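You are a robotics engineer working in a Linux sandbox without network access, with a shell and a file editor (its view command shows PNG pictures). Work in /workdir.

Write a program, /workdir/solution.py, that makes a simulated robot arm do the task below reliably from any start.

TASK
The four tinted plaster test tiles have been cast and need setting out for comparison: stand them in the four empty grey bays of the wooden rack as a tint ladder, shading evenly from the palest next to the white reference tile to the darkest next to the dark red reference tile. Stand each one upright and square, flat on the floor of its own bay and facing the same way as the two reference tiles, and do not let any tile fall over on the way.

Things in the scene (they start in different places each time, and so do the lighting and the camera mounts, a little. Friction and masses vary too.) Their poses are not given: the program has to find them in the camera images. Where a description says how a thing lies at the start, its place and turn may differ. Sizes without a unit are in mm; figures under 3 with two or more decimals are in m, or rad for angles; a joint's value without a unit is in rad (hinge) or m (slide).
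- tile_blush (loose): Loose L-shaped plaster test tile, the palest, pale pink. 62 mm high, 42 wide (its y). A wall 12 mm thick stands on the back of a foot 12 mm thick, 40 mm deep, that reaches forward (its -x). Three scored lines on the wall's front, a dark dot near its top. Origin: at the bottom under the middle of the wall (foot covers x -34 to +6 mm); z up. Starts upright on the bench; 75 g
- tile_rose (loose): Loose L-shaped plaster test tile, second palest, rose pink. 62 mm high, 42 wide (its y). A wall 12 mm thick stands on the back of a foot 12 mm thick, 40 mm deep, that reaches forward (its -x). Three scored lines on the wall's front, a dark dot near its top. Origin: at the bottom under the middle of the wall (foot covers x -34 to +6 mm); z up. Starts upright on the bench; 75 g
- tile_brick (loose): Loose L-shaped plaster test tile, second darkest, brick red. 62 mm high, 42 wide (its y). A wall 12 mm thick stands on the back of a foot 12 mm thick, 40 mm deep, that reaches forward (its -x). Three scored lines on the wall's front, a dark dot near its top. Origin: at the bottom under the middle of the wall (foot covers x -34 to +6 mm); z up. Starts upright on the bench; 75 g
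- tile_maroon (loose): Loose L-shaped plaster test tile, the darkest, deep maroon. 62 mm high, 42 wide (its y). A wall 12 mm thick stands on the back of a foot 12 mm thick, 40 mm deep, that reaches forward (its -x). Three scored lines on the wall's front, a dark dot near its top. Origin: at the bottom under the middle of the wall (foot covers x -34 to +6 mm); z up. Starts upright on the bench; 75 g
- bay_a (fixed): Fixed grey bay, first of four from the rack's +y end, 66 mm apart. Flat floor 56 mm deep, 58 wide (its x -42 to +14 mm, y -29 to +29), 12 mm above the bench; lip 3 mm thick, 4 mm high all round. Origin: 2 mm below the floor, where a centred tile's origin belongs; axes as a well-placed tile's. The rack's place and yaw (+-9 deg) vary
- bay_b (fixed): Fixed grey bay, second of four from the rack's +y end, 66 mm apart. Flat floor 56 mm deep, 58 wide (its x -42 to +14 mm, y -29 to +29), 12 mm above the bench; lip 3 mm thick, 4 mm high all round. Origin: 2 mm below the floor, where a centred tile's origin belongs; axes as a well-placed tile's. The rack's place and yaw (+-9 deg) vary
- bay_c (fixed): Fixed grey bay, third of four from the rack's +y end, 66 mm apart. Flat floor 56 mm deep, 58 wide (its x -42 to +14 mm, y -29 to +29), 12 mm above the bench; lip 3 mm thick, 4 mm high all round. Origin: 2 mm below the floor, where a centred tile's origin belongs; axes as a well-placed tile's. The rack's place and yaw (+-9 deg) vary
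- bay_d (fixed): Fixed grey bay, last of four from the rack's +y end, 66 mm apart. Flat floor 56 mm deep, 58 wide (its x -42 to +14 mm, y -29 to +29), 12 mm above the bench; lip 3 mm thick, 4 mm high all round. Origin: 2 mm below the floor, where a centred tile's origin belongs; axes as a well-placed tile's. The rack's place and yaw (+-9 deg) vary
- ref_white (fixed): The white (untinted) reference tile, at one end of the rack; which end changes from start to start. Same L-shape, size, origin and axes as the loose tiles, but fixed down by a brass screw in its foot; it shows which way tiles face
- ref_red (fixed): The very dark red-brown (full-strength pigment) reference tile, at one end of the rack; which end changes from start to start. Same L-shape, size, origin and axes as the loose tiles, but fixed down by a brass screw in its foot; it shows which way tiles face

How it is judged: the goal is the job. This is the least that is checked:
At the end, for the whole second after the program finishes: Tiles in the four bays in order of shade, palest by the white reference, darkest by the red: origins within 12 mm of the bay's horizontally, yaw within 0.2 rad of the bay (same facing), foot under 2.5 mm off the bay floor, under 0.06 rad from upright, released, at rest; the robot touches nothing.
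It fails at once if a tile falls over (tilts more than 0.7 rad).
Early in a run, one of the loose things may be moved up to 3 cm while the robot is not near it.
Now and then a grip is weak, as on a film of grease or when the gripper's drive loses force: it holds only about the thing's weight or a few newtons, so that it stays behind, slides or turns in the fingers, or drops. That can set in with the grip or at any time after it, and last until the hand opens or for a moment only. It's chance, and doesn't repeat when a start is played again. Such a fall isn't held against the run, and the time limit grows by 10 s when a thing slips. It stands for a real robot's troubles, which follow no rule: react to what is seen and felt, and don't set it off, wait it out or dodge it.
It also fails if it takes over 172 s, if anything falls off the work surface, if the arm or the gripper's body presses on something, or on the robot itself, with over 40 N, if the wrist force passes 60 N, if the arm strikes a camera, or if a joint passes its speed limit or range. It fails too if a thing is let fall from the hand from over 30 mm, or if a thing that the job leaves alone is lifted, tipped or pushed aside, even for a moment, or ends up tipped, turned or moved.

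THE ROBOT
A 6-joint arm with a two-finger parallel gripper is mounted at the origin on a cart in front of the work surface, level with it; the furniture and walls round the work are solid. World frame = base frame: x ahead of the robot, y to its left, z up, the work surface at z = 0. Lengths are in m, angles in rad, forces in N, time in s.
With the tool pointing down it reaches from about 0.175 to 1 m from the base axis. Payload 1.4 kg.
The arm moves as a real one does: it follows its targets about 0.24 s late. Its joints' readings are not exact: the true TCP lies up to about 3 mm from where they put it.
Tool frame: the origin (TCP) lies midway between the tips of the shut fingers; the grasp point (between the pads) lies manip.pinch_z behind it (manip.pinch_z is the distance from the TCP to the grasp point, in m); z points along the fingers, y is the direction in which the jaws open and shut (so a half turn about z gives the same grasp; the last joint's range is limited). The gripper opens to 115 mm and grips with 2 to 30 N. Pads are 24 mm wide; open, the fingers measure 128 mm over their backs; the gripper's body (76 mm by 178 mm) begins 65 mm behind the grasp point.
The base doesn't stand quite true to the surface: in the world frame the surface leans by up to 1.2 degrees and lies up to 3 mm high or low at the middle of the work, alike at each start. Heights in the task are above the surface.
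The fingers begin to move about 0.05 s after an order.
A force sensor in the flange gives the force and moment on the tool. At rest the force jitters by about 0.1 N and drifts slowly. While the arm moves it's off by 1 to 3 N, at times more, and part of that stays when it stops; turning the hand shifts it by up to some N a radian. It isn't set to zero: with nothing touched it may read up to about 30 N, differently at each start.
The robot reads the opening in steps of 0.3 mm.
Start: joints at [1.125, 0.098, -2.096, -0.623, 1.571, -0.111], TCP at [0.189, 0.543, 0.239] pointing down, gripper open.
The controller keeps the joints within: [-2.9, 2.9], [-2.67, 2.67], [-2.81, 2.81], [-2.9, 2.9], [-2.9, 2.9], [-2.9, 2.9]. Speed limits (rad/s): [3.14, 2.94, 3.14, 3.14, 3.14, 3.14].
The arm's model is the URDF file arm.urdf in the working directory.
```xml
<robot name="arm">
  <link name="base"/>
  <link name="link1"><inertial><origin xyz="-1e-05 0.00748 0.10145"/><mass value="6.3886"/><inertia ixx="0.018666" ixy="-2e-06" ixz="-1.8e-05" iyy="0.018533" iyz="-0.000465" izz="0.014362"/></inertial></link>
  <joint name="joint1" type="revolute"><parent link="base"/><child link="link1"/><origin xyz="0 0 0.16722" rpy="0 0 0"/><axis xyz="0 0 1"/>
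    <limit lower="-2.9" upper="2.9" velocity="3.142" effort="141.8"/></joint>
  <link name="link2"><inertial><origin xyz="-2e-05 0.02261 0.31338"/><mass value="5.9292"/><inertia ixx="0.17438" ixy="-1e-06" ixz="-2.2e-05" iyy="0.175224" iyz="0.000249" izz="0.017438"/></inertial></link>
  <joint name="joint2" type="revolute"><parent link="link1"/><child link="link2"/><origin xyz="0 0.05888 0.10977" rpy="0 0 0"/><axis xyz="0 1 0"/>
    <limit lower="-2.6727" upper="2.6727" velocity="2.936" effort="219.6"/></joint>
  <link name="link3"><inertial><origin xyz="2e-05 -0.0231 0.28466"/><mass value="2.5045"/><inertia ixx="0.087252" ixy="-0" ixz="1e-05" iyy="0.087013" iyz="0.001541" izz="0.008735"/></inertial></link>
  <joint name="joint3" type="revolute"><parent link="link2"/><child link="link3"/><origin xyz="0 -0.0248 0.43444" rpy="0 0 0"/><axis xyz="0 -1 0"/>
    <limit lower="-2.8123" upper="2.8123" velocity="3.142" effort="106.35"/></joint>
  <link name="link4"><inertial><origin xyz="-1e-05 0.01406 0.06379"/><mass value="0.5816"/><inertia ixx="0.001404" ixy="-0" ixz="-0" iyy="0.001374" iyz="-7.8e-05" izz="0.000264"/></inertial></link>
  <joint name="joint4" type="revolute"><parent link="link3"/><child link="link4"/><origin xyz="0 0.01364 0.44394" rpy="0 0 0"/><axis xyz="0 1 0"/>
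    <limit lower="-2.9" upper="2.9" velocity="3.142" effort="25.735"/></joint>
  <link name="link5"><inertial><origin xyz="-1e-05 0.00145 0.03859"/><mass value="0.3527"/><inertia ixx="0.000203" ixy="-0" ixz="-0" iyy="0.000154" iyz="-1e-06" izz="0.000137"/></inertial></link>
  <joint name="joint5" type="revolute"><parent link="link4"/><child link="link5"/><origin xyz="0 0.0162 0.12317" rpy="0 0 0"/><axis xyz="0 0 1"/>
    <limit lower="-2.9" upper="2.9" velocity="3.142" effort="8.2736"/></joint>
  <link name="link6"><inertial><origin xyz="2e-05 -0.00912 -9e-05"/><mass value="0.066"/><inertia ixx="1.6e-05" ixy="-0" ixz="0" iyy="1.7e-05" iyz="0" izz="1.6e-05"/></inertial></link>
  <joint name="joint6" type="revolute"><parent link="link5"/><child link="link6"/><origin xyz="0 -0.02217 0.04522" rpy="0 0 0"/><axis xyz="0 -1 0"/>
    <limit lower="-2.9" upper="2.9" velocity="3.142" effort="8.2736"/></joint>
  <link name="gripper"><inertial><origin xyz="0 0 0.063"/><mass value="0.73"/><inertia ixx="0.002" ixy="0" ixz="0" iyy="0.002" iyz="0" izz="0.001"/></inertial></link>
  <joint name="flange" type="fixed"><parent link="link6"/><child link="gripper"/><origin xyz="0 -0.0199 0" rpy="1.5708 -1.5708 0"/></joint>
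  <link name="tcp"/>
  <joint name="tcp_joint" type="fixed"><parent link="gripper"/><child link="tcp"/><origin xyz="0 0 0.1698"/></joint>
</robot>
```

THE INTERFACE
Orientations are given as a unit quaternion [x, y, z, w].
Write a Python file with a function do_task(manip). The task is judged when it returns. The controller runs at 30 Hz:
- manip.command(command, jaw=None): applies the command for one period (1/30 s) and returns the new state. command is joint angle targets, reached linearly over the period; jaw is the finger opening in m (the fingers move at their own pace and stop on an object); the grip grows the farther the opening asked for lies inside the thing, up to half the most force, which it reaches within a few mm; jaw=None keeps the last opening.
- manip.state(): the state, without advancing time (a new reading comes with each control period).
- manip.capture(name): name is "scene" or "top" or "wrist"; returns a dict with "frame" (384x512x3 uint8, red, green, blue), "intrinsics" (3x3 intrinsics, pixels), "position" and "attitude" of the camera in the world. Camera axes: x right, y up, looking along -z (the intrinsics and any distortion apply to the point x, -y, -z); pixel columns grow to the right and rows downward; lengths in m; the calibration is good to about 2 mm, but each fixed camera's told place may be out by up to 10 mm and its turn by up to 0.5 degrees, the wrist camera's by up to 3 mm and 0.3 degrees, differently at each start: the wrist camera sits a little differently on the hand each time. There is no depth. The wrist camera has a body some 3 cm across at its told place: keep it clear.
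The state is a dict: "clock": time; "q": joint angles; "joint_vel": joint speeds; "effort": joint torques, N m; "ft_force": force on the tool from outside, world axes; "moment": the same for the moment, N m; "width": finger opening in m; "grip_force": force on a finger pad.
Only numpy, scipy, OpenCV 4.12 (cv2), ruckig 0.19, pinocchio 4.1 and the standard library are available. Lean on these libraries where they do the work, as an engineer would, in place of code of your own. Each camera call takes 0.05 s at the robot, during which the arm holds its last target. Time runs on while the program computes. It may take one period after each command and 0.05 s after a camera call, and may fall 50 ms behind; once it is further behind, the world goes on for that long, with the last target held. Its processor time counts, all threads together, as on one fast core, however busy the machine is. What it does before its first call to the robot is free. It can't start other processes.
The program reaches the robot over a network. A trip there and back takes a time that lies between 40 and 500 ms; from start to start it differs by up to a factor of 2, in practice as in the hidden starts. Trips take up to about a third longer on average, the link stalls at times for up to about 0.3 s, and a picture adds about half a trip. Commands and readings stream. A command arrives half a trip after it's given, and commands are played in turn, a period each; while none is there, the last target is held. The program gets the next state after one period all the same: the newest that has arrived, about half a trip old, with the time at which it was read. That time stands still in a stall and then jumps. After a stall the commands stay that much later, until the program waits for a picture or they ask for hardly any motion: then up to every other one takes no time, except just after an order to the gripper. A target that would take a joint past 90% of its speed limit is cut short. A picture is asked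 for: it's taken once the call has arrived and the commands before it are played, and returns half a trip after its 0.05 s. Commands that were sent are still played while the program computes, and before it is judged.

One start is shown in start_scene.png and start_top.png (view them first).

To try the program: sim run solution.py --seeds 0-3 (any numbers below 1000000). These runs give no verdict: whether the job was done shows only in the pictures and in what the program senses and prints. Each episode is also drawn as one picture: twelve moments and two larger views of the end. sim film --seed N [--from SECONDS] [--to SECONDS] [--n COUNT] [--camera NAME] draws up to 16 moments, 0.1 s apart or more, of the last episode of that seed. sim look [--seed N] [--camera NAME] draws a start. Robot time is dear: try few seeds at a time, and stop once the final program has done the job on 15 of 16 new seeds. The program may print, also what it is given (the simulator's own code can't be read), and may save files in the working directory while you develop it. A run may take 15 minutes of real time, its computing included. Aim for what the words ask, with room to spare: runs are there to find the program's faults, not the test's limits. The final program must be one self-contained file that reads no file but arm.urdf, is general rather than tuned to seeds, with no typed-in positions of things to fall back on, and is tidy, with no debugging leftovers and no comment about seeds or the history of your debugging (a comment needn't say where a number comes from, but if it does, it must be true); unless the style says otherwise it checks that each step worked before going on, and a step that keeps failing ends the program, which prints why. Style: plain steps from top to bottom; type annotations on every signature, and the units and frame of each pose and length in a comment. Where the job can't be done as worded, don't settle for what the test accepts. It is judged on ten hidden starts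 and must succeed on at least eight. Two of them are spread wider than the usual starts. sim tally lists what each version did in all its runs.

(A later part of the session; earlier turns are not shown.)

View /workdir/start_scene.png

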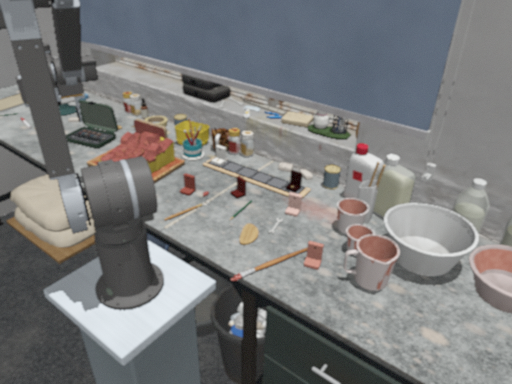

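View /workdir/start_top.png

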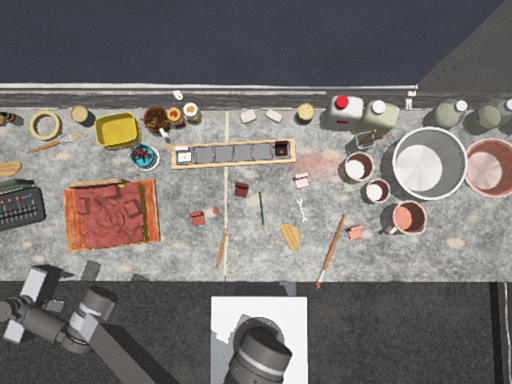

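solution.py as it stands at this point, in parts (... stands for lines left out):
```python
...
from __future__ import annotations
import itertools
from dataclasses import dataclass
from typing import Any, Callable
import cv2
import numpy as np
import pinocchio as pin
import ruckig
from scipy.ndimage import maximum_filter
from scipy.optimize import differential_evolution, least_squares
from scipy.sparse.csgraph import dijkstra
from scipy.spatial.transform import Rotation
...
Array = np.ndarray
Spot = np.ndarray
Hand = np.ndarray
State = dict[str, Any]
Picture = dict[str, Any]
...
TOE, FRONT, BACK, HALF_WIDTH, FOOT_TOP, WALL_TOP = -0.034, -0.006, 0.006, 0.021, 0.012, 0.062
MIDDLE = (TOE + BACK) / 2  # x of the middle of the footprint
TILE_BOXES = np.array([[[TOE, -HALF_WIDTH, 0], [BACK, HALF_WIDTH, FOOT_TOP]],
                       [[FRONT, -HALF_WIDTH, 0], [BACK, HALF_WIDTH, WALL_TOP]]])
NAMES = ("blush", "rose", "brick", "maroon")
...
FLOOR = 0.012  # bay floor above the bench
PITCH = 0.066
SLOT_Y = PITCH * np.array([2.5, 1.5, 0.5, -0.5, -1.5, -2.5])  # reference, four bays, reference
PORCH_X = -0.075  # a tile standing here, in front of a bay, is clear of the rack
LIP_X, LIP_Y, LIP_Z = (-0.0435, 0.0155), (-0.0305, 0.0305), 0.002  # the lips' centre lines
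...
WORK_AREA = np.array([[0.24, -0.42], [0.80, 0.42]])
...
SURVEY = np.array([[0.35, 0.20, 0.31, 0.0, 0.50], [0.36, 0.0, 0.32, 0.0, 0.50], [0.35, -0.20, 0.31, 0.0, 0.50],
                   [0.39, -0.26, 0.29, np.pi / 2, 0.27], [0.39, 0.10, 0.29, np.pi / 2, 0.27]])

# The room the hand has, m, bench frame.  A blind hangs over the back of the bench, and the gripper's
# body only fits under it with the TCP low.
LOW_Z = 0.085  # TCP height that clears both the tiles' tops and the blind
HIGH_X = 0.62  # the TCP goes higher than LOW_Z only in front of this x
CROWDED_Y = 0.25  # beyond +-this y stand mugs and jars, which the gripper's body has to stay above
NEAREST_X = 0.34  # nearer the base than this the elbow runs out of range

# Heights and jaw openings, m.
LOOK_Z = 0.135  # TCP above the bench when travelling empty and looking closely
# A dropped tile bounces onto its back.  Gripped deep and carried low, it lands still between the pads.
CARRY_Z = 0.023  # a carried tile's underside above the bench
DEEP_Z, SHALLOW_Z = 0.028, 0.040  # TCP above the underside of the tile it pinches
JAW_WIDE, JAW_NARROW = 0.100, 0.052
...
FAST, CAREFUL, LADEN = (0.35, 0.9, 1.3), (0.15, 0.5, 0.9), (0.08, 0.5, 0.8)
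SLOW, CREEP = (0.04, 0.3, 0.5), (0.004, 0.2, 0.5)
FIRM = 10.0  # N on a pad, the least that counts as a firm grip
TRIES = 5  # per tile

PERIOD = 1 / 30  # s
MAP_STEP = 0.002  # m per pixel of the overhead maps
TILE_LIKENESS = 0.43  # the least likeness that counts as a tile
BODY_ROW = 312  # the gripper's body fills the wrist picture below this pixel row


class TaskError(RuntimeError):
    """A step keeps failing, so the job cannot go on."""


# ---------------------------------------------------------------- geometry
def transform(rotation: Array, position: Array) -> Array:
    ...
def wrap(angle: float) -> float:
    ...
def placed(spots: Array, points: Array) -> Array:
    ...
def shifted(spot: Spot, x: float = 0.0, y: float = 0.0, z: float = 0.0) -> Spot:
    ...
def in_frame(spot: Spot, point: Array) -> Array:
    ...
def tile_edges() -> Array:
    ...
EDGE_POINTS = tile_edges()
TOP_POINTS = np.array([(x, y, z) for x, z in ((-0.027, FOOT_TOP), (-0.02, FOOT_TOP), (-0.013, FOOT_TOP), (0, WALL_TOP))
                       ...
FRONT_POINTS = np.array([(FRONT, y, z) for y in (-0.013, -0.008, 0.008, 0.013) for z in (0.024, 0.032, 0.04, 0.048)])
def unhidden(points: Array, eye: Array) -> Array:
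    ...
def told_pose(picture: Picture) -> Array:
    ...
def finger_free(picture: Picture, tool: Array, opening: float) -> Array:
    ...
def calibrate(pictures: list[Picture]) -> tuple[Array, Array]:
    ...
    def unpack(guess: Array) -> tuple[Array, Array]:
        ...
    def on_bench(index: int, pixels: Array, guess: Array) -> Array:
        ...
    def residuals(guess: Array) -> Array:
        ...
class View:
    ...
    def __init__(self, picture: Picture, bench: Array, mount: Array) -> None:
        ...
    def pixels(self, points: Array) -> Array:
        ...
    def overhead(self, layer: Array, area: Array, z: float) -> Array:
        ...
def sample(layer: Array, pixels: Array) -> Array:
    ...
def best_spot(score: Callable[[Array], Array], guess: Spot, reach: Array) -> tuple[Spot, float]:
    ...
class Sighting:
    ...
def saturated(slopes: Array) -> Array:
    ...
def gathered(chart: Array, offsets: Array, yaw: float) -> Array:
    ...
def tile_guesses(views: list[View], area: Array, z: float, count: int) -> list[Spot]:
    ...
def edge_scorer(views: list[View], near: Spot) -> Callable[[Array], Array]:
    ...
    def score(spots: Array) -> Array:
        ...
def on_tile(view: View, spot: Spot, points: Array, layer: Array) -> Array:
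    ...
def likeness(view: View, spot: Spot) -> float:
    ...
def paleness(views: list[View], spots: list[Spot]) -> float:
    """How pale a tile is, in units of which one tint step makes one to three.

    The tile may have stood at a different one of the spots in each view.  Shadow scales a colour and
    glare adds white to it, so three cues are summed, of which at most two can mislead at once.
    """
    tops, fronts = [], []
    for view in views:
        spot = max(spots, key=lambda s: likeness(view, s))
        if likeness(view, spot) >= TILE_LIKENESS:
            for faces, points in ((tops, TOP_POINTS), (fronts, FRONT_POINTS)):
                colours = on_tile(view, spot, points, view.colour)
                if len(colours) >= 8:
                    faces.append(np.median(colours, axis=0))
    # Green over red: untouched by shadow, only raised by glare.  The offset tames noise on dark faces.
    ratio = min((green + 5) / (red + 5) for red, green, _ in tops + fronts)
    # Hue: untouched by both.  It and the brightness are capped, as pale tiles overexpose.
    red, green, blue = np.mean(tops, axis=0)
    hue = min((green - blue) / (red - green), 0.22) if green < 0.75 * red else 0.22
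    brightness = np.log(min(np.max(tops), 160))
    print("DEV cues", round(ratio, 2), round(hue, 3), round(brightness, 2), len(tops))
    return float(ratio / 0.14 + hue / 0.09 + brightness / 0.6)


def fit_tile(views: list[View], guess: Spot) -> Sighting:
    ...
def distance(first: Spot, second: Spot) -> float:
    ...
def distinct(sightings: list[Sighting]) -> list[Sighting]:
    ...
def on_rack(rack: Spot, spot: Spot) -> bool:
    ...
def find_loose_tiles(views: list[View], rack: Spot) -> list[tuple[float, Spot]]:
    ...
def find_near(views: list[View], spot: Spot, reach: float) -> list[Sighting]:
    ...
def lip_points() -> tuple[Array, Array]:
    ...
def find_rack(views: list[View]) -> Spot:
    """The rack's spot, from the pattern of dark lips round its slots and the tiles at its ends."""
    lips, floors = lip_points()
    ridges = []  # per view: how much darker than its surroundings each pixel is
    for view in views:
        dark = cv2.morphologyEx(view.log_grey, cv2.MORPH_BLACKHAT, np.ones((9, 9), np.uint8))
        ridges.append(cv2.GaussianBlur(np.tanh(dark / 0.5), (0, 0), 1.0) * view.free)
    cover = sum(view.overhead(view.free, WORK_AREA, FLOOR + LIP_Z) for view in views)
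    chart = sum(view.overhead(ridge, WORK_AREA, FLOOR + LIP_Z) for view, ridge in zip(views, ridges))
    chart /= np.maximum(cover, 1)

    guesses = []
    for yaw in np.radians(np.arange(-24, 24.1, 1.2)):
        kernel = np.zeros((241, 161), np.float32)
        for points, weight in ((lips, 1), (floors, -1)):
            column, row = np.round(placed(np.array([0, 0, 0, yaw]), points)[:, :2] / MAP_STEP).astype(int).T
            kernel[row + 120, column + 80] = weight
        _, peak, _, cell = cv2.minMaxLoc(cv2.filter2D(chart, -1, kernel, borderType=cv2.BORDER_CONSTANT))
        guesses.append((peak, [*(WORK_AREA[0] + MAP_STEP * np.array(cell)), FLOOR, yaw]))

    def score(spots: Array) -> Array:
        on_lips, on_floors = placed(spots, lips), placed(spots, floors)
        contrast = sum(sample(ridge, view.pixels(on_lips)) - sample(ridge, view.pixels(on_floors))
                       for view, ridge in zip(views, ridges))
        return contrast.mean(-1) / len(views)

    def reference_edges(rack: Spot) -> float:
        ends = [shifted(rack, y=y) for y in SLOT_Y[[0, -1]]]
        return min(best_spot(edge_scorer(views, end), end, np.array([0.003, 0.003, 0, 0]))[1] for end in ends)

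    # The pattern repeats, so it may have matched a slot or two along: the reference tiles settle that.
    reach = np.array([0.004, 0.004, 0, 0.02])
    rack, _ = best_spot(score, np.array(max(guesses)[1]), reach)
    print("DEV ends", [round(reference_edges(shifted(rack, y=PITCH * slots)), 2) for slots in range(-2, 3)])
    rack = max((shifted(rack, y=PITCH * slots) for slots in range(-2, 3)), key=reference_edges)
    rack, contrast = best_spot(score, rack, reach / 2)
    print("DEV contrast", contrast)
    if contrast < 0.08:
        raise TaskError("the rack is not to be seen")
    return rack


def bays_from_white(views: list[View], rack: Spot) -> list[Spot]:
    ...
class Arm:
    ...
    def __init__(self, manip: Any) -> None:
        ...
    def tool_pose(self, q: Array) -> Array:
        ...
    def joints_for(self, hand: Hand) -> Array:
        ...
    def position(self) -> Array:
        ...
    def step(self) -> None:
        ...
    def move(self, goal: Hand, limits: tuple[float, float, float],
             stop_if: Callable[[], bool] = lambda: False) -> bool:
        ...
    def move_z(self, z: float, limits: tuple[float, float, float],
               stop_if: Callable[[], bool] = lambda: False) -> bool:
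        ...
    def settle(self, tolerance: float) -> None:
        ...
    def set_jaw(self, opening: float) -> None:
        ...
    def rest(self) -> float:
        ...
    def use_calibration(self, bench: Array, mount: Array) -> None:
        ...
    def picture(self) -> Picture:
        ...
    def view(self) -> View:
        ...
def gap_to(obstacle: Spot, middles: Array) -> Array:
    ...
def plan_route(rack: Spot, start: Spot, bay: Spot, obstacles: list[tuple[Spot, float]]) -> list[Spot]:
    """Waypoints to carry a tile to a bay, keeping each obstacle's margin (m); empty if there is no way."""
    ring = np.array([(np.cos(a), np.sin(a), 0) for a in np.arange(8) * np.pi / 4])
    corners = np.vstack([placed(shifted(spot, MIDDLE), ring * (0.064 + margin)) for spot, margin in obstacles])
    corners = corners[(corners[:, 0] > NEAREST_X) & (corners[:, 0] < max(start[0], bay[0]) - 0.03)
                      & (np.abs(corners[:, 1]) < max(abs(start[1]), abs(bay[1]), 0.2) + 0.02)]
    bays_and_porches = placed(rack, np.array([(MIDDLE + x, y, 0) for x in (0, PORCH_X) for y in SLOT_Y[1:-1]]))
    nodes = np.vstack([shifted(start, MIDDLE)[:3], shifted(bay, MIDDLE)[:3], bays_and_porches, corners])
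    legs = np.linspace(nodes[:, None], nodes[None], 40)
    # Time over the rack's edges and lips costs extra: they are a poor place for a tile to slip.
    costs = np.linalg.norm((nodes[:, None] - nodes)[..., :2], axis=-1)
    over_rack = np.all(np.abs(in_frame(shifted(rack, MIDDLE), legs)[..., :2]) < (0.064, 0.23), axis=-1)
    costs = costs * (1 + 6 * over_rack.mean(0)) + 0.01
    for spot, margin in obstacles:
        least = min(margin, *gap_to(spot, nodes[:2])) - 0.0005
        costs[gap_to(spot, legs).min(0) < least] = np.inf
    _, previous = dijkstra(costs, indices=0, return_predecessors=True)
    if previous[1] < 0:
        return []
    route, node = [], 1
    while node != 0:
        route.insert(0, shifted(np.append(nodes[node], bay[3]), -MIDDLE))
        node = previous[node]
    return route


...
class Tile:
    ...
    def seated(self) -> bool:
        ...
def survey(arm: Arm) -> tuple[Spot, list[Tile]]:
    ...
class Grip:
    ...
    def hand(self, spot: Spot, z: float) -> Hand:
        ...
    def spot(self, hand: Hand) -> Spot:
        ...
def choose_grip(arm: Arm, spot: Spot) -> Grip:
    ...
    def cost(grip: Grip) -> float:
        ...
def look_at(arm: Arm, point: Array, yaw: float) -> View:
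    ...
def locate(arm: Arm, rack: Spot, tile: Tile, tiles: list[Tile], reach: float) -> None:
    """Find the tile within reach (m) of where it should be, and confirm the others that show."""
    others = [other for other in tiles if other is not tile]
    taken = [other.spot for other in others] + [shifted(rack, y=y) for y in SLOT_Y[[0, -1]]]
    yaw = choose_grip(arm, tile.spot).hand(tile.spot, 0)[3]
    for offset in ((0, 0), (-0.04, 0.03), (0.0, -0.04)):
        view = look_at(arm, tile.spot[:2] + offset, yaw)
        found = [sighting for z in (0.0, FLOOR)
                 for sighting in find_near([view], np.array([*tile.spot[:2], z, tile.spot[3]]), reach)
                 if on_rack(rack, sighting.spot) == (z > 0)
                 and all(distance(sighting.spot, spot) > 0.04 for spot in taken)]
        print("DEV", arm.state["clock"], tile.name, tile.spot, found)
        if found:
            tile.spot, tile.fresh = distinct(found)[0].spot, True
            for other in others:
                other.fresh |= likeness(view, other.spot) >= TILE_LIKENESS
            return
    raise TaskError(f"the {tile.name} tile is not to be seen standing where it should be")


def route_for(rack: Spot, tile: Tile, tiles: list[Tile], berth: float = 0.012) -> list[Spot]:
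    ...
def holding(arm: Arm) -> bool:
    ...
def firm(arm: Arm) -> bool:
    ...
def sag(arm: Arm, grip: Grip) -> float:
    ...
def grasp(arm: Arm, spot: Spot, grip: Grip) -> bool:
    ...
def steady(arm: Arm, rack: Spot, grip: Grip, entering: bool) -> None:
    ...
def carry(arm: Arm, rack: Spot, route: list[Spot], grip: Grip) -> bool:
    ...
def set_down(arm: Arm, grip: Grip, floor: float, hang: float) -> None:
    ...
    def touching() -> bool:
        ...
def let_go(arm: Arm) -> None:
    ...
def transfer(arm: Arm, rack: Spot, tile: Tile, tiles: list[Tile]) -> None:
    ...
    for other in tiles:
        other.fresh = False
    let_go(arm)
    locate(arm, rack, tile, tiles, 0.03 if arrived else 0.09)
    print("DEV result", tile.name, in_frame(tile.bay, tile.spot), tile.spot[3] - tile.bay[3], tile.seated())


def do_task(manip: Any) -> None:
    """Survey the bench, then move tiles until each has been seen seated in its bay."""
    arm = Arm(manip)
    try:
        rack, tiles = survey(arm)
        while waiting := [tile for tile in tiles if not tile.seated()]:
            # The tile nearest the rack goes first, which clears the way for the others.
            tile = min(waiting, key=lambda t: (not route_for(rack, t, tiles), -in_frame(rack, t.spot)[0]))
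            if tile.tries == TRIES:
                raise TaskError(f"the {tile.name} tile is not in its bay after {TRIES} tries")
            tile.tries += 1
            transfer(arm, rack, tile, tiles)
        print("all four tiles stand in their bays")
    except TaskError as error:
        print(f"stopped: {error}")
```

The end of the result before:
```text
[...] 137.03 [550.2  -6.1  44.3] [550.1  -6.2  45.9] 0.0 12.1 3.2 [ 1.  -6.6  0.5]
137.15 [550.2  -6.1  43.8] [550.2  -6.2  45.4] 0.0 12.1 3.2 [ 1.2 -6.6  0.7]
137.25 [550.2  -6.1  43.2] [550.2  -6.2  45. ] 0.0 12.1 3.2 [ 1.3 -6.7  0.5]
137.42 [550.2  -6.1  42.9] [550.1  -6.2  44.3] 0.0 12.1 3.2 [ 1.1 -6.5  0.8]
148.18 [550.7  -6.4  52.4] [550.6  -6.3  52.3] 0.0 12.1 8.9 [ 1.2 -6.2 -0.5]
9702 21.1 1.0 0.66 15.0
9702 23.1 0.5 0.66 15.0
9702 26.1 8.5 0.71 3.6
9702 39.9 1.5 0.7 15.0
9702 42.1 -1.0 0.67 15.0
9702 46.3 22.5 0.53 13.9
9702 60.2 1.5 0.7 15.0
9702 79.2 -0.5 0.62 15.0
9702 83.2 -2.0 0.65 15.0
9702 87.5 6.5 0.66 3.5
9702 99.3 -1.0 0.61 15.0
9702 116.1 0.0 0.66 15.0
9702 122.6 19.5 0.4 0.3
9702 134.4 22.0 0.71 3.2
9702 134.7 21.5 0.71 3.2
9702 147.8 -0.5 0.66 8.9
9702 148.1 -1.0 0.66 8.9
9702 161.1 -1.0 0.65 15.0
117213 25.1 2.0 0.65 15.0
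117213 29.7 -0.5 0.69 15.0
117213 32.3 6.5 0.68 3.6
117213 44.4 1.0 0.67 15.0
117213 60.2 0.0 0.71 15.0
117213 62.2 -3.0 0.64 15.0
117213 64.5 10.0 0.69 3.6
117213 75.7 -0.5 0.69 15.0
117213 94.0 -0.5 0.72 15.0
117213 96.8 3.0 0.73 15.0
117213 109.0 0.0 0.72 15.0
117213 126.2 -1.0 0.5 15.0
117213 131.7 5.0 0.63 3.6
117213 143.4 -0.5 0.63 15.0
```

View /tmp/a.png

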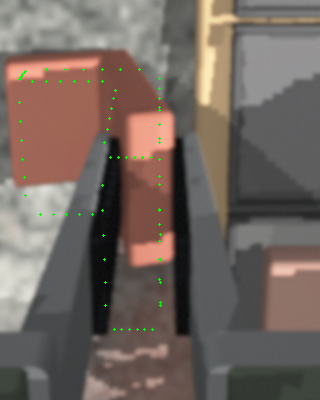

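```bash
cd /workdir; cp solution.py dev/with_prints.py; python3 - <<'E'
import re
s=open('solution.py').read()
def rep(a,b,n=1):
    global s
    assert s.count(a)>=1,a
    s=s.replace(a,b)
def between(a,b,new):
    global s
    i=s.index(a);j=s.index(b,i);s=s[:i]+new+s[j:]
s=''.join(l for l in s.splitlines(True) if 'print("DEV' not in l)
rep("NEAREST_X = 0.34  # nearer the base than this the elbow runs out of range","NEAREST_X = 0.315  # nearer the base than this the elbow runs out of range at LOOK_Z")
rep("corners[:, 0] > NEAREST_X)","corners[:, 0] > NEAREST_X + 0.025)")
rep("likeness(view, other.spot) >= TILE_LIKENESS","likeness(view, other.spot) >= SURE_LIKENESS")
rep("TILE_LIKENESS = 0.43  # the least likeness that counts as a tile\n","TILE_LIKENESS = 0.43  # the least likeness that counts as a tile\nSURE_LIKENESS = 0.55  # the least that shows, without a new fit, that a tile is still where it was\n")
s=s[:s.index("def do_task")]+'''def do_task(manip: Any) -> None:
    """Survey the bench, then move tiles until all four have been seen seated in their bays."""
    arm = Arm(manip)
    try:
        rack, tiles = survey(arm)
        while unfinished := [tile for tile in tiles if not (tile.seated() and tile.fresh)]:
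            waiting = [tile for tile in unfinished if not tile.seated()]
            if not waiting:  # all are placed: see that none has been disturbed since
                locate(arm, rack, unfinished[0], tiles, 0.03)
                continue
            # Of those with a clear way, the tile nearest the rack goes first, making room for the rest.
            tile = min(waiting, key=lambda t: (not route_for(rack, t, tiles), -in_frame(rack, t.spot)[0]))
            if tile.tries == TRIES:
                raise TaskError(f"the {tile.name} tile is not in its bay after {TRIES} tries")
            tile.tries += 1
            transfer(arm, rack, tile, tiles)
    except TaskError as error:
        print(f"stopped: {error}")
        return
    for tile in tiles:
        print(f"{tile.name} stands {1000 * np.linalg.norm(tile.spot[:2] - tile.bay[:2]):.1f} mm and "
              f"{abs(wrap(tile.spot[3] - tile.bay[3])):.2f} rad from the middle of its bay")
'''
open('solution.py','w').write(s)
E
cat solution.py; awk 'length>120{print FILENAME": "FNR": "length}' solution.py
```

```text
"""Stand four tinted tiles in the rack, ordered by shade between the two reference tiles.

Lengths are in m, angles in rad, forces in N, times in s.  Frames:
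  world  the robot's base frame.
  bench  the world frame, tipped and raised so that z = 0 is the measured work surface.
  tile   origin under the middle of the wall, foot towards -x, z up; a bay's axes are the same.
  tool   origin at the TCP, z along the fingers, y along the jaws' travel, x towards the camera.
A Spot is [x, y, z, yaw] of a tile, a bay or the rack in the bench frame.
A Hand is [x, y, z, yaw, tilt] of the TCP in the bench frame: yaw is the heading of the tool's x,
and tilt swings the fingers from straight down towards that heading.
"""
from __future__ import annotations

import itertools
from dataclasses import dataclass
from typing import Any, Callable

import cv2
import numpy as np
import pinocchio as pin
import ruckig
from scipy.ndimage import maximum_filter
from scipy.optimize import differential_evolution, least_squares
from scipy.sparse.csgraph import dijkstra
from scipy.spatial.transform import Rotation

cv2.setNumThreads(1)

Array = np.ndarray
Spot = np.ndarray
Hand = np.ndarray
State = dict[str, Any]
Picture = dict[str, Any]

# The tile, in m in the tile frame.
TOE, FRONT, BACK, HALF_WIDTH, FOOT_TOP, WALL_TOP = -0.034, -0.006, 0.006, 0.021, 0.012, 0.062
MIDDLE = (TOE + BACK) / 2  # x of the middle of the footprint
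TILE_BOXES = np.array([[[TOE, -HALF_WIDTH, 0], [BACK, HALF_WIDTH, FOOT_TOP]],
                       [[FRONT, -HALF_WIDTH, 0], [BACK, HALF_WIDTH, WALL_TOP]]])
NAMES = ("blush", "rose", "brick", "maroon")

# The rack, in m.  Its frame is that of a tile standing on a bay floor midway along it.
FLOOR = 0.012  # bay floor above the bench
PITCH = 0.066
SLOT_Y = PITCH * np.array([2.5, 1.5, 0.5, -0.5, -1.5, -2.5])  # reference, four bays, reference
PORCH_X = -0.075  # a tile standing here, in front of a bay, is clear of the rack
LIP_X, LIP_Y, LIP_Z = (-0.0435, 0.0155), (-0.0305, 0.0305), 0.002  # the lips' centre lines

# The part of the bench that is searched: [[x from, y from], [x to, y to]], m, bench frame.
WORK_AREA = np.array([[0.24, -0.42], [0.80, 0.42]])
# Viewpoints (Hands) that cover it twice.  Turning the hand between them shows up camera mount errors.
SURVEY = np.array([[0.35, 0.20, 0.31, 0.0, 0.50], [0.36, 0.0, 0.32, 0.0, 0.50], [0.35, -0.20, 0.31, 0.0, 0.50],
                   [0.39, -0.26, 0.29, np.pi / 2, 0.27], [0.39, 0.10, 0.29, np.pi / 2, 0.27]])

# The room the hand has, m, bench frame.  A blind hangs over the back of the bench, and the gripper's
# body only fits under it with the TCP low.
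LOW_Z = 0.085  # TCP height that clears both the tiles' tops and the blind
HIGH_X = 0.62  # the TCP goes higher than LOW_Z only in front of this x
CROWDED_Y = 0.25  # beyond +-this y stand mugs and jars, which the gripper's body has to stay above
NEAREST_X = 0.315  # nearer the base than this the elbow runs out of range at LOOK_Z

# Heights and jaw openings, m.
LOOK_Z = 0.135  # TCP above the bench when travelling empty and looking closely
# A dropped tile bounces onto its back.  Gripped deep and carried low, it lands still between the pads.
CARRY_Z = 0.023  # a carried tile's underside above the bench
DEEP_Z, SHALLOW_Z = 0.028, 0.040  # TCP above the underside of the tile it pinches
JAW_WIDE, JAW_NARROW = 0.100, 0.052
# Limits of a move: speed (m/s), acceleration (m/s2), turning speed (rad/s).
FAST, CAREFUL, LADEN = (0.35, 0.9, 1.3), (0.15, 0.5, 0.9), (0.08, 0.5, 0.8)
SLOW, CREEP = (0.04, 0.3, 0.5), (0.004, 0.2, 0.5)
FIRM = 10.0  # N on a pad, the least that counts as a firm grip
TRIES = 5  # per tile

PERIOD = 1 / 30  # s
MAP_STEP = 0.002  # m per pixel of the overhead maps
TILE_LIKENESS = 0.43  # the least likeness that counts as a tile
SURE_LIKENESS = 0.55  # the least that shows, without a new fit, that a tile is still where it was
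BODY_ROW = 312  # the gripper's body fills the wrist picture below this pixel row


class TaskError(RuntimeError):
    """A step keeps failing, so the job cannot go on."""


# ---------------------------------------------------------------- geometry

def transform(rotation: Array, position: Array) -> Array:
    """The 4x4 pose with this 3x3 rotation and position (m)."""
    return pin.SE3(rotation, np.asarray(position, float)).homogeneous


def wrap(angle: float) -> float:
    """The same angle (rad) within +-pi."""
    return (angle + np.pi) % (2 * np.pi) - np.pi


def placed(spots: Array, points: Array) -> Array:
    """Bench-frame positions (..., n, 3) of points (n, 3) given in the frames of spots (..., 4); m."""
    cos, sin = np.cos(spots[..., 3:]), np.sin(spots[..., 3:])
    x, y, z = points.T
    return np.stack([spots[..., 0:1] + cos * x - sin * y, spots[..., 1:2] + sin * x + cos * y,
                     spots[..., 2:3] + z], axis=-1)


def shifted(spot: Spot, x: float = 0.0, y: float = 0.0, z: float = 0.0) -> Spot:
    """The spot moved by x, y, z (m) along its own axes."""
    return np.append(placed(spot, np.array([[x, y, z]]))[0], spot[3])


def in_frame(spot: Spot, point: Array) -> Array:
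    """Bench-frame points (..., 3 or more; m) in the frame of the spot."""
    return (point[..., :3] - spot[:3]) @ Rotation.from_euler("z", spot[3]).as_matrix()


def tile_edges() -> Array:
    """Sample points (18 edges, 6, 3) on the tile's edges; m, tile frame."""
    profile = [(TOE, 0), (BACK, 0), (BACK, WALL_TOP), (FRONT, WALL_TOP), (FRONT, FOOT_TOP), (TOE, FOOT_TOP)]
    left, right = (np.array([(x, y, z) for x, z in profile]) for y in (HALF_WIDTH, -HALF_WIDTH))
    starts = np.vstack([left, right, left])
    spans = np.vstack([np.roll(left, -1, 0), np.roll(right, -1, 0), right]) - starts
    return starts[:, None] + np.linspace(0.15, 0.85, 6)[:, None] * spans[:, None]


EDGE_POINTS = tile_edges()
TOP_POINTS = np.array([(x, y, z) for x, z in ((-0.027, FOOT_TOP), (-0.02, FOOT_TOP), (-0.013, FOOT_TOP), (0, WALL_TOP))
                       for y in np.linspace(-0.014, 0.014, 5)])  # m, tile frame
FRONT_POINTS = np.array([(FRONT, y, z) for y in (-0.013, -0.008, 0.008, 0.013) for z in (0.024, 0.032, 0.04, 0.048)])


def unhidden(points: Array, eye: Array) -> Array:
    """Which points (..., 3) on a tile its own body leaves visible from the eye; m, tile frame."""
    ray = eye - points + 1e-9
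    seen = np.ones(points.shape[:-1], bool)
    for low, high in TILE_BOXES:
        first, second = (low + 1e-4 - points) / ray, (high - 1e-4 - points) / ray
        enter, leave = np.minimum(first, second).max(-1), np.maximum(first, second).min(-1)
        seen &= (enter > leave) | (leave < 0)
    return seen


# ---------------------------------------------------------------- camera

def told_pose(picture: Picture) -> Array:
    """The camera's reported 4x4 pose in the world frame (m), with x right, y down, z ahead."""
    return transform(Rotation.from_quat(picture["attitude"]).as_matrix() * [1, -1, -1], picture["position"])


def finger_free(picture: Picture, tool: Array, opening: float) -> Array:
    """Mask of the pixels that the gripper leaves free; tool is its 4x4 world pose, opening in m."""
    mask = np.zeros(picture["frame"].shape[:2], np.uint8)
    mask[3:BODY_ROW, 3:-3] = 1
    to_camera = np.linalg.inv(told_pose(picture)) @ tool
    for side in (1, -1):
        corners = np.array([(x, side * (opening / 2 + y), z, 1) for x in (-0.016, 0.016)
                            for y, z in ((-0.002, 0.002), (0.010, 0.002), (-0.002, -0.09), (0.024, -0.09))])
        pixels = corners @ to_camera[:3].T @ picture["intrinsics"].T
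        cv2.fillConvexPoly(mask, cv2.convexHull(np.int32(pixels[:, :2] / pixels[:, 2:])), 0)
    return mask


def calibrate(pictures: list[Picture]) -> tuple[Array, Array]:
    """Match the bench's texture between wrist pictures to measure the bench and the camera mount.

    Returns 4x4 poses (m): the bench frame in the world frame, the true camera in the told one.
    """
    def unpack(guess: Array) -> tuple[Array, Array]:
        return (transform(pin.exp3(np.append(guess[:2], 0)), [0, 0, guess[2]]),
                transform(pin.exp3(guess[3:6]), guess[6:]))

    def on_bench(index: int, pixels: Array, guess: Array) -> Array:
        bench, mount = unpack(guess)
        camera = np.linalg.inv(bench) @ told[index] @ mount
        rays = np.c_[pixels, np.ones(len(pixels))] @ (camera[:3, :3] @ np.linalg.inv(pictures[index]["intrinsics"])).T
        return camera[:2, 3] - rays[:, :2] * camera[2, 3] / rays[:, 2:]

    def residuals(guess: Array) -> Array:
        gaps = [on_bench(i, a, guess) - on_bench(j, b, guess) for i, j, a, b in matches]
        return np.append(np.vstack(gaps).ravel() / 0.001, 2 * guess / spread)

    told = [told_pose(picture) for picture in pictures]
    spread = np.array([0.03, 0.03, 0.02] + [0.004] * 3 + [0.002] * 3)  # lean, height, mount turn, mount place
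    sift = cv2.SIFT_create(nfeatures=1500, contrastThreshold=0.015)
    features = [sift.detectAndCompute(cv2.cvtColor(p["frame"], cv2.COLOR_RGB2GRAY), p["free"]) for p in pictures]
    guess = np.zeros(9)
    matches = []
    for i, j in itertools.combinations(range(len(pictures)), 2):
        pairs = [best for best, second in cv2.BFMatcher().knnMatch(features[i][1], features[j][1], k=2)
                 if best.distance < 0.75 * second.distance]
        a = np.array([features[i][0][pair.queryIdx].pt for pair in pairs]).reshape(-1, 2)
        b = np.array([features[j][0][pair.trainIdx].pt for pair in pairs]).reshape(-1, 2)
        near = np.linalg.norm(on_bench(i, a, guess) - on_bench(j, b, guess), axis=1) < 0.02
        matches.append((i, j, a[near], b[near]))
    fit = least_squares(residuals, guess, loss="cauchy", x_scale=spread, max_nfev=25)
    if np.sum(np.abs(fit.fun) < 1) < 150:
        raise TaskError("too little of the bench matches between the wrist pictures to calibrate")
    return unpack(fit.x)


class View:
    """A wrist picture whose camera pose is known in the bench frame."""

    def __init__(self, picture: Picture, bench: Array, mount: Array) -> None:
        camera = np.linalg.inv(bench) @ told_pose(picture) @ mount
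        self.eye = camera[:3, 3]  # m, bench frame
        self.projection = picture["intrinsics"] @ np.linalg.inv(camera)[:3]
        self.free = picture["free"].astype(np.float32)
        self.colour = picture["frame"].astype(np.float32)
        self.log_grey = np.log(self.colour.mean(2) + 10)
        # The bench's mottle is grey, so colour differences count for more than brightness.
        self.tone = cv2.transform(self.colour, np.array([[0.33, 0.33, 0.33], [2, -2, 0], [0, 1, -1]]))
        smooth = cv2.GaussianBlur(self.tone, (0, 0), 0.7)
        self.slopes = [cv2.Sobel(smooth, -1, *order, scale=1 / 8) for order in ((1, 0), (0, 1))]
        self.roughness = np.sqrt(np.sum(self.slopes[0] ** 2 + self.slopes[1] ** 2, axis=2))

    def pixels(self, points: Array) -> Array:
        """Pixel positions (..., 2) of bench-frame points (..., 3) in m."""
        image = points @ self.projection[:, :3].T + self.projection[:, 3]
        return (image[..., :2] / image[..., 2:]).astype(np.float32)

    def overhead(self, layer: Array, area: Array, z: float) -> Array:
        """A layer mapped onto the level z (m) over the area; columns run along x, rows along y."""
        grid = np.array([[MAP_STEP, 0, area[0, 0]], [0, MAP_STEP, area[0, 1]], [0, 0, z], [0, 0, 1]])
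        size = tuple(int(n) for n in np.round((area[1] - area[0]) / MAP_STEP))
        return cv2.warpPerspective(layer, self.projection @ grid, size, flags=cv2.INTER_LINEAR | cv2.WARP_INVERSE_MAP)


def sample(layer: Array, pixels: Array) -> Array:
    """Values of a picture layer at pixel positions (..., n, 2); zero outside the picture."""
    values = cv2.remap(layer, pixels.reshape(-1, pixels.shape[-2], 2), None, cv2.INTER_LINEAR)
    return values.reshape(pixels.shape[:-1] + layer.shape[2:])


def best_spot(score: Callable[[Array], Array], guess: Spot, reach: Array) -> tuple[Spot, float]:
    """The spot within +-reach ([x, y, z, yaw]) of the guess that scores highest, and its score."""
    fit = differential_evolution(lambda spots: -score(spots.T), np.c_[guess - reach, guess + reach], x0=guess,
                                 popsize=14, maxiter=25, tol=0.002, polish=False, vectorized=True,
                                 updating="deferred", seed=0)
    return fit.x, -float(fit.fun)


# ---------------------------------------------------------------- finding tiles

@dataclass
class Sighting:
    """A tile as seen by the camera."""
    spot: Spot
    likeness: float  # 0 to 1


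def saturated(slopes: Array) -> Array:
    """Edge evidence, 0 to 1, from tone slopes (..., 3) in grey levels per pixel."""
    strength = np.sqrt(slopes[..., 0] ** 2 + slopes[..., 1] ** 2 + slopes[..., 2] ** 2)
    return strength / (strength + 10)


def gathered(chart: Array, offsets: Array, yaw: float) -> Array:
    """At each cell of an overhead map, the mean of its values at offsets (n, 2) in m, turned by yaw."""
    pad = 25
    padded = cv2.copyMakeBorder(chart, pad, pad, pad, pad, cv2.BORDER_CONSTANT)
    cells = placed(np.array([0, 0, 0, yaw]), np.c_[offsets, np.zeros(len(offsets))])[:, :2] / MAP_STEP
    total = np.zeros_like(chart)
    for column, row in np.round(cells).astype(int) + pad:
        total += padded[row:row + chart.shape[0], column:column + chart.shape[1]]
    return total / len(offsets)


def tile_guesses(views: list[View], area: Array, z: float, count: int) -> list[Spot]:
    """Spots at height z (m) in the area where the outlines of a foot's and a wall's top show best."""
    levels = []  # tone slopes along x and y, averaged over the views, at the foot's and the wall's top
    for height in (z + FOOT_TOP, z + WALL_TOP):
        total, cover = 0, 0
        for view in views:
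            tone = cv2.GaussianBlur(view.overhead(view.tone, area, height), (0, 0), 0.8)
            free = cv2.erode(view.overhead(view.free, area, height), np.ones((5, 5), np.uint8))[..., None]
            total = total + free * np.array([cv2.Sobel(tone, -1, *order, scale=1 / 8) for order in ((1, 0), (0, 1))])
            cover = cover + free
        levels.append(total / np.maximum(cover, 1))

    across = np.linspace((0, -0.016), (0, 0.016), 5)
    along = np.linspace((-0.008, 0), (0.008, 0), 3)
    headings, scores = [], []
    for yaw in np.radians(np.arange(-90, 90, 10)):
        cos, sin = float(np.cos(yaw)), float(np.sin(yaw))
        foot, wall = (saturated(gathered(cv2.addWeighted(gx, cos, gy, sin, 0), across, yaw)) for gx, gy in levels)
        foot_side, wall_side = (cv2.addWeighted(gx, -sin, gy, cos, 0) for gx, gy in levels)
        foot_side, wall_side = saturated(gathered(foot_side, along, yaw)), saturated(wall_side)
        outline = ((foot, [(TOE, 0), (FRONT, 0)]), (foot_side, [(-0.02, HALF_WIDTH), (-0.02, -HALF_WIDTH)]),
                   (wall, [(FRONT, 0), (BACK, 0)]), (wall_side, [(0, HALF_WIDTH), (0, -HALF_WIDTH)]))
< truncated lines 289-551 >
... None:
        """Wait until the joints have come within the tolerance (rad) of their targets, or stay put."""
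        for _ in range(60):
            if np.abs(self.state["q"] - self.q).max() < tolerance:
                return
            self.step()

    def set_jaw(self, opening: float) -> None:
        """Move the fingers and wait until they have reached the opening (m) or gripped something."""
        self.jaw = opening
        for _ in range(60):
            self.step()
            if abs(self.state["width"] - opening) < 0.002 or (opening == 0 and self.state["grip_force"] > FIRM):
                return

    def rest(self) -> float:
        """Hold still for a moment and return the mean upward force on the tool, N."""
        readings = []
        for _ in range(6):
            self.step()
            readings.append(self.state["ft_force"][2])
        return float(np.mean(readings))

    def use_calibration(self, bench: Array, mount: Array) -> None:
        """Adopt the measured bench frame and camera mount, easing the arm into the new frame."""
        self.bench, self.mount = bench, mount
        for self.q in np.linspace(self.q, self.joints_for(self.hand), 8):
            self.step()

    def picture(self) -> Picture:
        """A wrist picture taken at rest, with a mask "free" of the pixels clear of the gripper."""
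        self.settle(0.004)
        picture = dict(self.manip.capture("wrist"))
        self.state = self.manip.state()
        picture["free"] = finger_free(picture, self.tool_pose(self.q), self.state["width"])
        return picture

    def view(self) -> View:
        """A calibrated wrist picture taken at rest."""
        return View(self.picture(), self.bench, self.mount)


# ---------------------------------------------------------------- routes

def gap_to(obstacle: Spot, middles: Array) -> Array:
    """Gap (m) from a standing tile to a carried one, turned any way, whose middle is at middles (..., 3)."""
    half = np.array([BACK - MIDDLE, HALF_WIDTH])
    outside = np.abs(in_frame(shifted(obstacle, MIDDLE), middles)[..., :2]) - half
    return np.linalg.norm(np.maximum(outside, 0), axis=-1) - np.linalg.norm(half)


def plan_route(rack: Spot, start: Spot, bay: Spot, obstacles: list[tuple[Spot, float]]) -> list[Spot]:
    """Waypoints to carry a tile to a bay, keeping each obstacle's margin (m); empty if there is no way."""
    ring = np.array([(np.cos(a), np.sin(a), 0) for a in np.arange(8) * np.pi / 4])
    corners = np.vstack([placed(shifted(spot, MIDDLE), ring * (0.064 + margin)) for spot, margin in obstacles])
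    corners = corners[(corners[:, 0] > NEAREST_X + 0.025) & (corners[:, 0] < max(start[0], bay[0]) - 0.03)
                      & (np.abs(corners[:, 1]) < max(abs(start[1]), abs(bay[1]), 0.2) + 0.02)]
    bays_and_porches = placed(rack, np.array([(MIDDLE + x, y, 0) for x in (0, PORCH_X) for y in SLOT_Y[1:-1]]))
    nodes = np.vstack([shifted(start, MIDDLE)[:3], shifted(bay, MIDDLE)[:3], bays_and_porches, corners])
    legs = np.linspace(nodes[:, None], nodes[None], 40)
    # Time over the rack's edges and lips costs extra: they are a poor place for a tile to slip.
    costs = np.linalg.norm((nodes[:, None] - nodes)[..., :2], axis=-1)
    over_rack = np.all(np.abs(in_frame(shifted(rack, MIDDLE), legs)[..., :2]) < (0.064, 0.23), axis=-1)
    costs = costs * (1 + 6 * over_rack.mean(0)) + 0.01
    for spot, margin in obstacles:
        least = min(margin, *gap_to(spot, nodes[:2])) - 0.0005
        costs[gap_to(spot, legs).min(0) < least] = np.inf
    _, previous = dijkstra(costs, indices=0, return_predecessors=True)
    if previous[1] < 0:
        return []
    route, node = [], 1
    while node != 0:
        route.insert(0, shifted(np.append(nodes[node], bay[3]), -MIDDLE))
        node = previous[node]
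    return route


# ---------------------------------------------------------------- the job

@dataclass
class Tile:
    """What is known of one loose tile."""
    name: str
    spot: Spot  # where it was last seen
    bay: Spot  # where it belongs
    fresh: bool = False  # seen since the survey, and since a tile was last picked up
    tries: int = 0

    def seated(self) -> bool:
        """Whether it stands square in its bay, clear of the lip."""
        corners = np.array([(x, y, 0) for x in (TOE, BACK) for y in (-HALF_WIDTH, HALF_WIDTH)])
        corners = in_frame(self.bay, placed(self.spot, corners))
        return bool(np.abs(corners[:, 0] - MIDDLE).max() < 0.026 and np.abs(corners[:, 1]).max() < 0.027
                    and abs(wrap(self.spot[3] - self.bay[3])) < 0.08)


def survey(arm: Arm) -> tuple[Spot, list[Tile]]:
    """Look over the bench, calibrate, and find the rack and the four tiles."""
    arm.jaw = 0.004  # nearly shut fingers hide the least
    for change in ([0, 0, 0, 0, 0], [0, 0.03, 0, 0, -0.12], [0.05, -0.03, 0, 0, 0]):  # a repeat looks from elsewhere
        pictures = []
        for hand in SURVEY + change:
            arm.move(hand, FAST)
            pictures.append(arm.picture())
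        arm.use_calibration(*calibrate(pictures))
        views = [View(picture, arm.bench, arm.mount) for picture in pictures]
        rack = find_rack(views)
        found = find_loose_tiles(views, rack)
        if len(found) == 4 and np.diff([shade for shade, _ in found]).max() < -0.4:
            return rack, [Tile(name, spot, bay) for name, (_, spot), bay in zip(NAMES, found, bays_from_white(views, rack))]
    raise TaskError("cannot find four tiles of different shades")


@dataclass
class Grip:
    """How a tile's wall is pinched from above."""
    side: int  # +1 or -1: the camera is on the tile's +y or -y side
    z: float  # m, the TCP above the tile's underside

    def hand(self, spot: Spot, z: float) -> Hand:
        """The hand over the wall of a tile at the spot, with the TCP z (m) above the bench."""
        return np.array([*spot[:2], z, wrap(spot[3] + self.side * np.pi / 2), 0.0])

    def spot(self, hand: Hand) -> Spot:
        """Where a tile held by the hand is, if it has not slid in the fingers."""
        return np.array([*hand[:2], hand[2] - self.z, wrap(hand[3] - self.side * np.pi / 2)])


def choose_grip(arm: Arm, spot: Spot) -> Grip:
    """A grip within the wrist's range that keeps the hand clear of the bench's crowded ends."""
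    def cost(grip: Grip) -> float:
        yaw = grip.hand(spot, 0)[3]
        out_of_range = abs(np.arctan2(spot[1], spot[0]) - 0.2 - yaw) > 2.55  # about the last joint's angle
        camera_outwards = abs(spot[1] + 0.075 * np.sin(yaw)) > CROWDED_Y
        return 100 * out_of_range + 10 * camera_outwards + abs(yaw - arm.hand[3])

    z = SHALLOW_Z if abs(spot[1]) > CROWDED_Y else DEEP_Z
    return min((Grip(1, z), Grip(-1, z)), key=cost)


def look_at(arm: Arm, point: Array, yaw: float) -> View:
    """A close view of a bench-frame point (m) from a little in front of it, with the hand at this yaw."""
    aside = 0.025 * np.array([np.cos(yaw), np.sin(yaw)])  # m, brings the point clear of the fingers
    x, y = point[:2] - aside - [0.04, 0]
    arm.jaw = JAW_WIDE
    arm.move(np.array([np.clip(x, NEAREST_X, HIGH_X), y, LOOK_Z, yaw, 0.0]), FAST)
    return arm.view()


def locate(arm: Arm, rack: Spot, tile: Tile, tiles: list[Tile], reach: float) -> None:
    """Find the tile within reach (m) of where it should be, and confirm the others that show."""
    others = [other for other in tiles if other is not tile]
    taken = [other.spot for other in others] + [shifted(rack, y=y) for y in SLOT_Y[[0, -1]]]
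    yaw = choose_grip(arm, tile.spot).hand(tile.spot, 0)[3]
    for offset in ((0, 0), (-0.04, 0.03), (0.0, -0.04)):
        view = look_at(arm, tile.spot[:2] + offset, yaw)
        found = [sighting for z in (0.0, FLOOR)
                 for sighting in find_near([view], np.array([*tile.spot[:2], z, tile.spot[3]]), reach)
                 if on_rack(rack, sighting.spot) == (z > 0)
                 and all(distance(sighting.spot, spot) > 0.04 for spot in taken)]
        if found:
            tile.spot, tile.fresh = distinct(found)[0].spot, True
            for other in others:
                other.fresh |= likeness(view, other.spot) >= SURE_LIKENESS
            return
    raise TaskError(f"the {tile.name} tile is not to be seen standing where it should be")


def route_for(rack: Spot, tile: Tile, tiles: list[Tile], berth: float = 0.012) -> list[Spot]:
    """A route for the tile, keeping the berth (m) from tiles that may have been moved since last seen."""
    obstacles = [(other.spot, 0.012 if other.fresh or other.seated() else berth) for other in tiles if other is not tile]
    return plan_route(rack, tile.spot, tile.bay, obstacles + [(shifted(rack, y=y), 0.012) for y in SLOT_Y[[0, -1]]])


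def holding(arm: Arm) -> bool:
    """Whether the fingers have a tile's wall between them."""
    return abs(arm.state["width"] - (BACK - FRONT)) < 0.004


def firm(arm: Arm) -> bool:
    """Whether the fingers have a tile's wall between them and press on it properly."""
    return holding(arm) and arm.state["grip_force"] > FIRM


def sag(arm: Arm, grip: Grip) -> float:
    """How far (m) the held tile is seen to hang below where it was gripped."""
    view, spot = arm.view(), grip.spot(arm.hand)
    view.free[:] = 1  # the telling edges, those of the wall's top, lie between the pads
    spots = np.array([shifted(spot, x=x, z=-z) for z in np.arange(-0.004, CARRY_Z, 0.0005)
                      for x in np.arange(-0.003, 0.0031, 0.0005)])
    scores = edge_scorer([view], spot)(spots)
    return max(float(spot[2] - spots[scores.argmax(), 2]), 0.0)


def grasp(arm: Arm, spot: Spot, grip: Grip) -> bool:
    """Pinch the wall of the tile at the spot; whether that gave a firm grip."""
    arm.jaw = JAW_NARROW
    if spot[0] > HIGH_X:
        arm.move_z(LOW_Z, CAREFUL)
    arm.move(grip.hand(spot, LOW_Z), CAREFUL)
    arm.settle(0.006)
    rest = arm.rest()
    # Feel just below the wall's top first: going straight down, a finger landing on it would press too hard.
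    for z, limits in ((WALL_TOP - 0.005, CAREFUL), (grip.z, SLOW)):
        arm.move_z(spot[2] + z, limits, lambda: arm.state["ft_force"][2] - rest > 6)
        arm.settle(0.004)
        if arm.state["ft_force"][2] - rest > 4:
            return False
    arm.set_jaw(0.0)
    return firm(arm)


def steady(arm: Arm, rack: Spot, grip: Grip, entering: bool) -> None:
    """After a slip under way, draw the tile, still between the fingers, to where it can stand flat."""
    held = grip.spot(arm.hand)
    depth = in_frame(rack, held)[0]
    if not entering:
        shift = in_frame(held, arm.felt_at)[0]  # the hand ran on and may have leant the tile over
    elif depth > -0.012:
        shift = -depth  # nearly there: on into the bay
    else:
        shift = PORCH_X - depth  # back off the rack's edge
    if arm.state["width"] > (BACK - FRONT) / 2:
        arm.move(grip.hand(shifted(held, x=shift), arm.hand[2]), SLOW)


def carry(arm: Arm, rack: Spot, route: list[Spot], grip: Grip) -> bool:
    """Lift the held tile and take it along the route; stop and return False if it is felt or seen to slip."""
    arm.move_z(CARRY_Z + grip.z, LADEN)
    for index, spot in enumerate(route):
        entering = on_rack(rack, spot)
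        if (index == 0 or entering) and (sag(arm, grip) > 0.007 or not firm(arm)):
            return False
        if not arm.move(grip.hand(spot, CARRY_Z + grip.z), SLOW if entering else LADEN, lambda: not firm(arm)):
            steady(arm, rack, grip, entering)
            return False
    return True


def set_down(arm: Arm, grip: Grip, floor: float, hang: float) -> None:
    """Lower the held tile, which has slid down by hang (m), until the wrist feels the floor (m)."""
    def touching() -> bool:
        return arm.state["ft_force"][2] - rest > 2.5

    arm.settle(0.004)
    rest = arm.rest()
    if arm.move_z(min(floor + grip.z + hang + 0.002, arm.hand[2]), SLOW, touching):
        arm.move_z(floor + grip.z + max(hang - 0.008, -0.005), CREEP, touching)
    arm.move_z(arm.position()[2], SLOW)  # takes the load off before the fingers open
    arm.rest()


def let_go(arm: Arm) -> None:
    """Open the fingers, rise just clear of the tiles and back out from under the blind."""
    arm.set_jaw(JAW_NARROW)
    arm.move_z(LOW_Z, CAREFUL)
    arm.settle(0.006)
    arm.move(np.append(min(arm.hand[0], HIGH_X), arm.hand[1:]), FAST)


def transfer(arm: Arm, rack: Spot, tile: Tile, tiles: list[Tile]) -> None:
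    """One try at taking a tile to its bay, ending with a look at where it then stands."""
    locate(arm, rack, tile, tiles, 0.05)
    if not route_for(rack, tile, tiles, berth=0.042):
        for other in tiles:
            if not other.fresh and not other.seated():
                locate(arm, rack, other, tiles, 0.05)
        locate(arm, rack, tile, tiles, 0.05)
    route = route_for(rack, tile, tiles, berth=0.042)
    if not route:
        print(f"no clear way for the {tile.name} tile")
        return
    grip = choose_grip(arm, tile.spot)
    if not grasp(arm, tile.spot, grip):
        print(f"no firm grip on the {tile.name} tile")
        let_go(arm)
        return
    arrived = carry(arm, rack, route, grip)
    if arrived:
        set_down(arm, grip, FLOOR, 0.0)
    else:
        print(f"the {tile.name} tile is slipping: letting it stand, to grip it anew")
        hang = sag(arm, grip)
        if holding(arm):
            set_down(arm, grip, FLOOR if on_rack(rack, grip.spot(arm.hand)) else 0.0, hang)
    tile.spot = grip.spot(arm.hand)
    for other in tiles:
        other.fresh = False
    let_go(arm)
    locate(arm, rack, tile, tiles, 0.03 if arrived else 0.09)


def do_task(manip: Any) -> None:
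    """Survey the bench, then move tiles until all four have been seen seated in their bays."""
    arm = Arm(manip)
    try:
        rack, tiles = survey(arm)
        while unfinished := [tile for tile in tiles if not (tile.seated() and tile.fresh)]:
            waiting = [tile for tile in unfinished if not tile.seated()]
            if not waiting:  # all are placed: see that none has been disturbed since
                locate(arm, rack, unfinished[0], tiles, 0.03)
                continue
            # Of those with a clear way, the tile nearest the rack goes first, making room for the rest.
            tile = min(waiting, key=lambda t: (not route_for(rack, t, tiles), -in_frame(rack, t.spot)[0]))
            if tile.tries == TRIES:
                raise TaskError(f"the {tile.name} tile is not in its bay after {TRIES} tries")
            tile.tries += 1
            transfer(arm, rack, tile, tiles)
    except TaskError as error:
        print(f"stopped: {error}")
        return
    for tile in tiles:
        print(f"{tile.name} stands {1000 * np.linalg.norm(tile.spot[:2] - tile.bay[:2]):.1f} mm and "
              f"{abs(wrap(tile.spot[3] - tile.bay[3])):.2f} rad from the middle of its bay")
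solution.py: 404: 121
solution.py: 660: 124
solution.py: 721: 121
```

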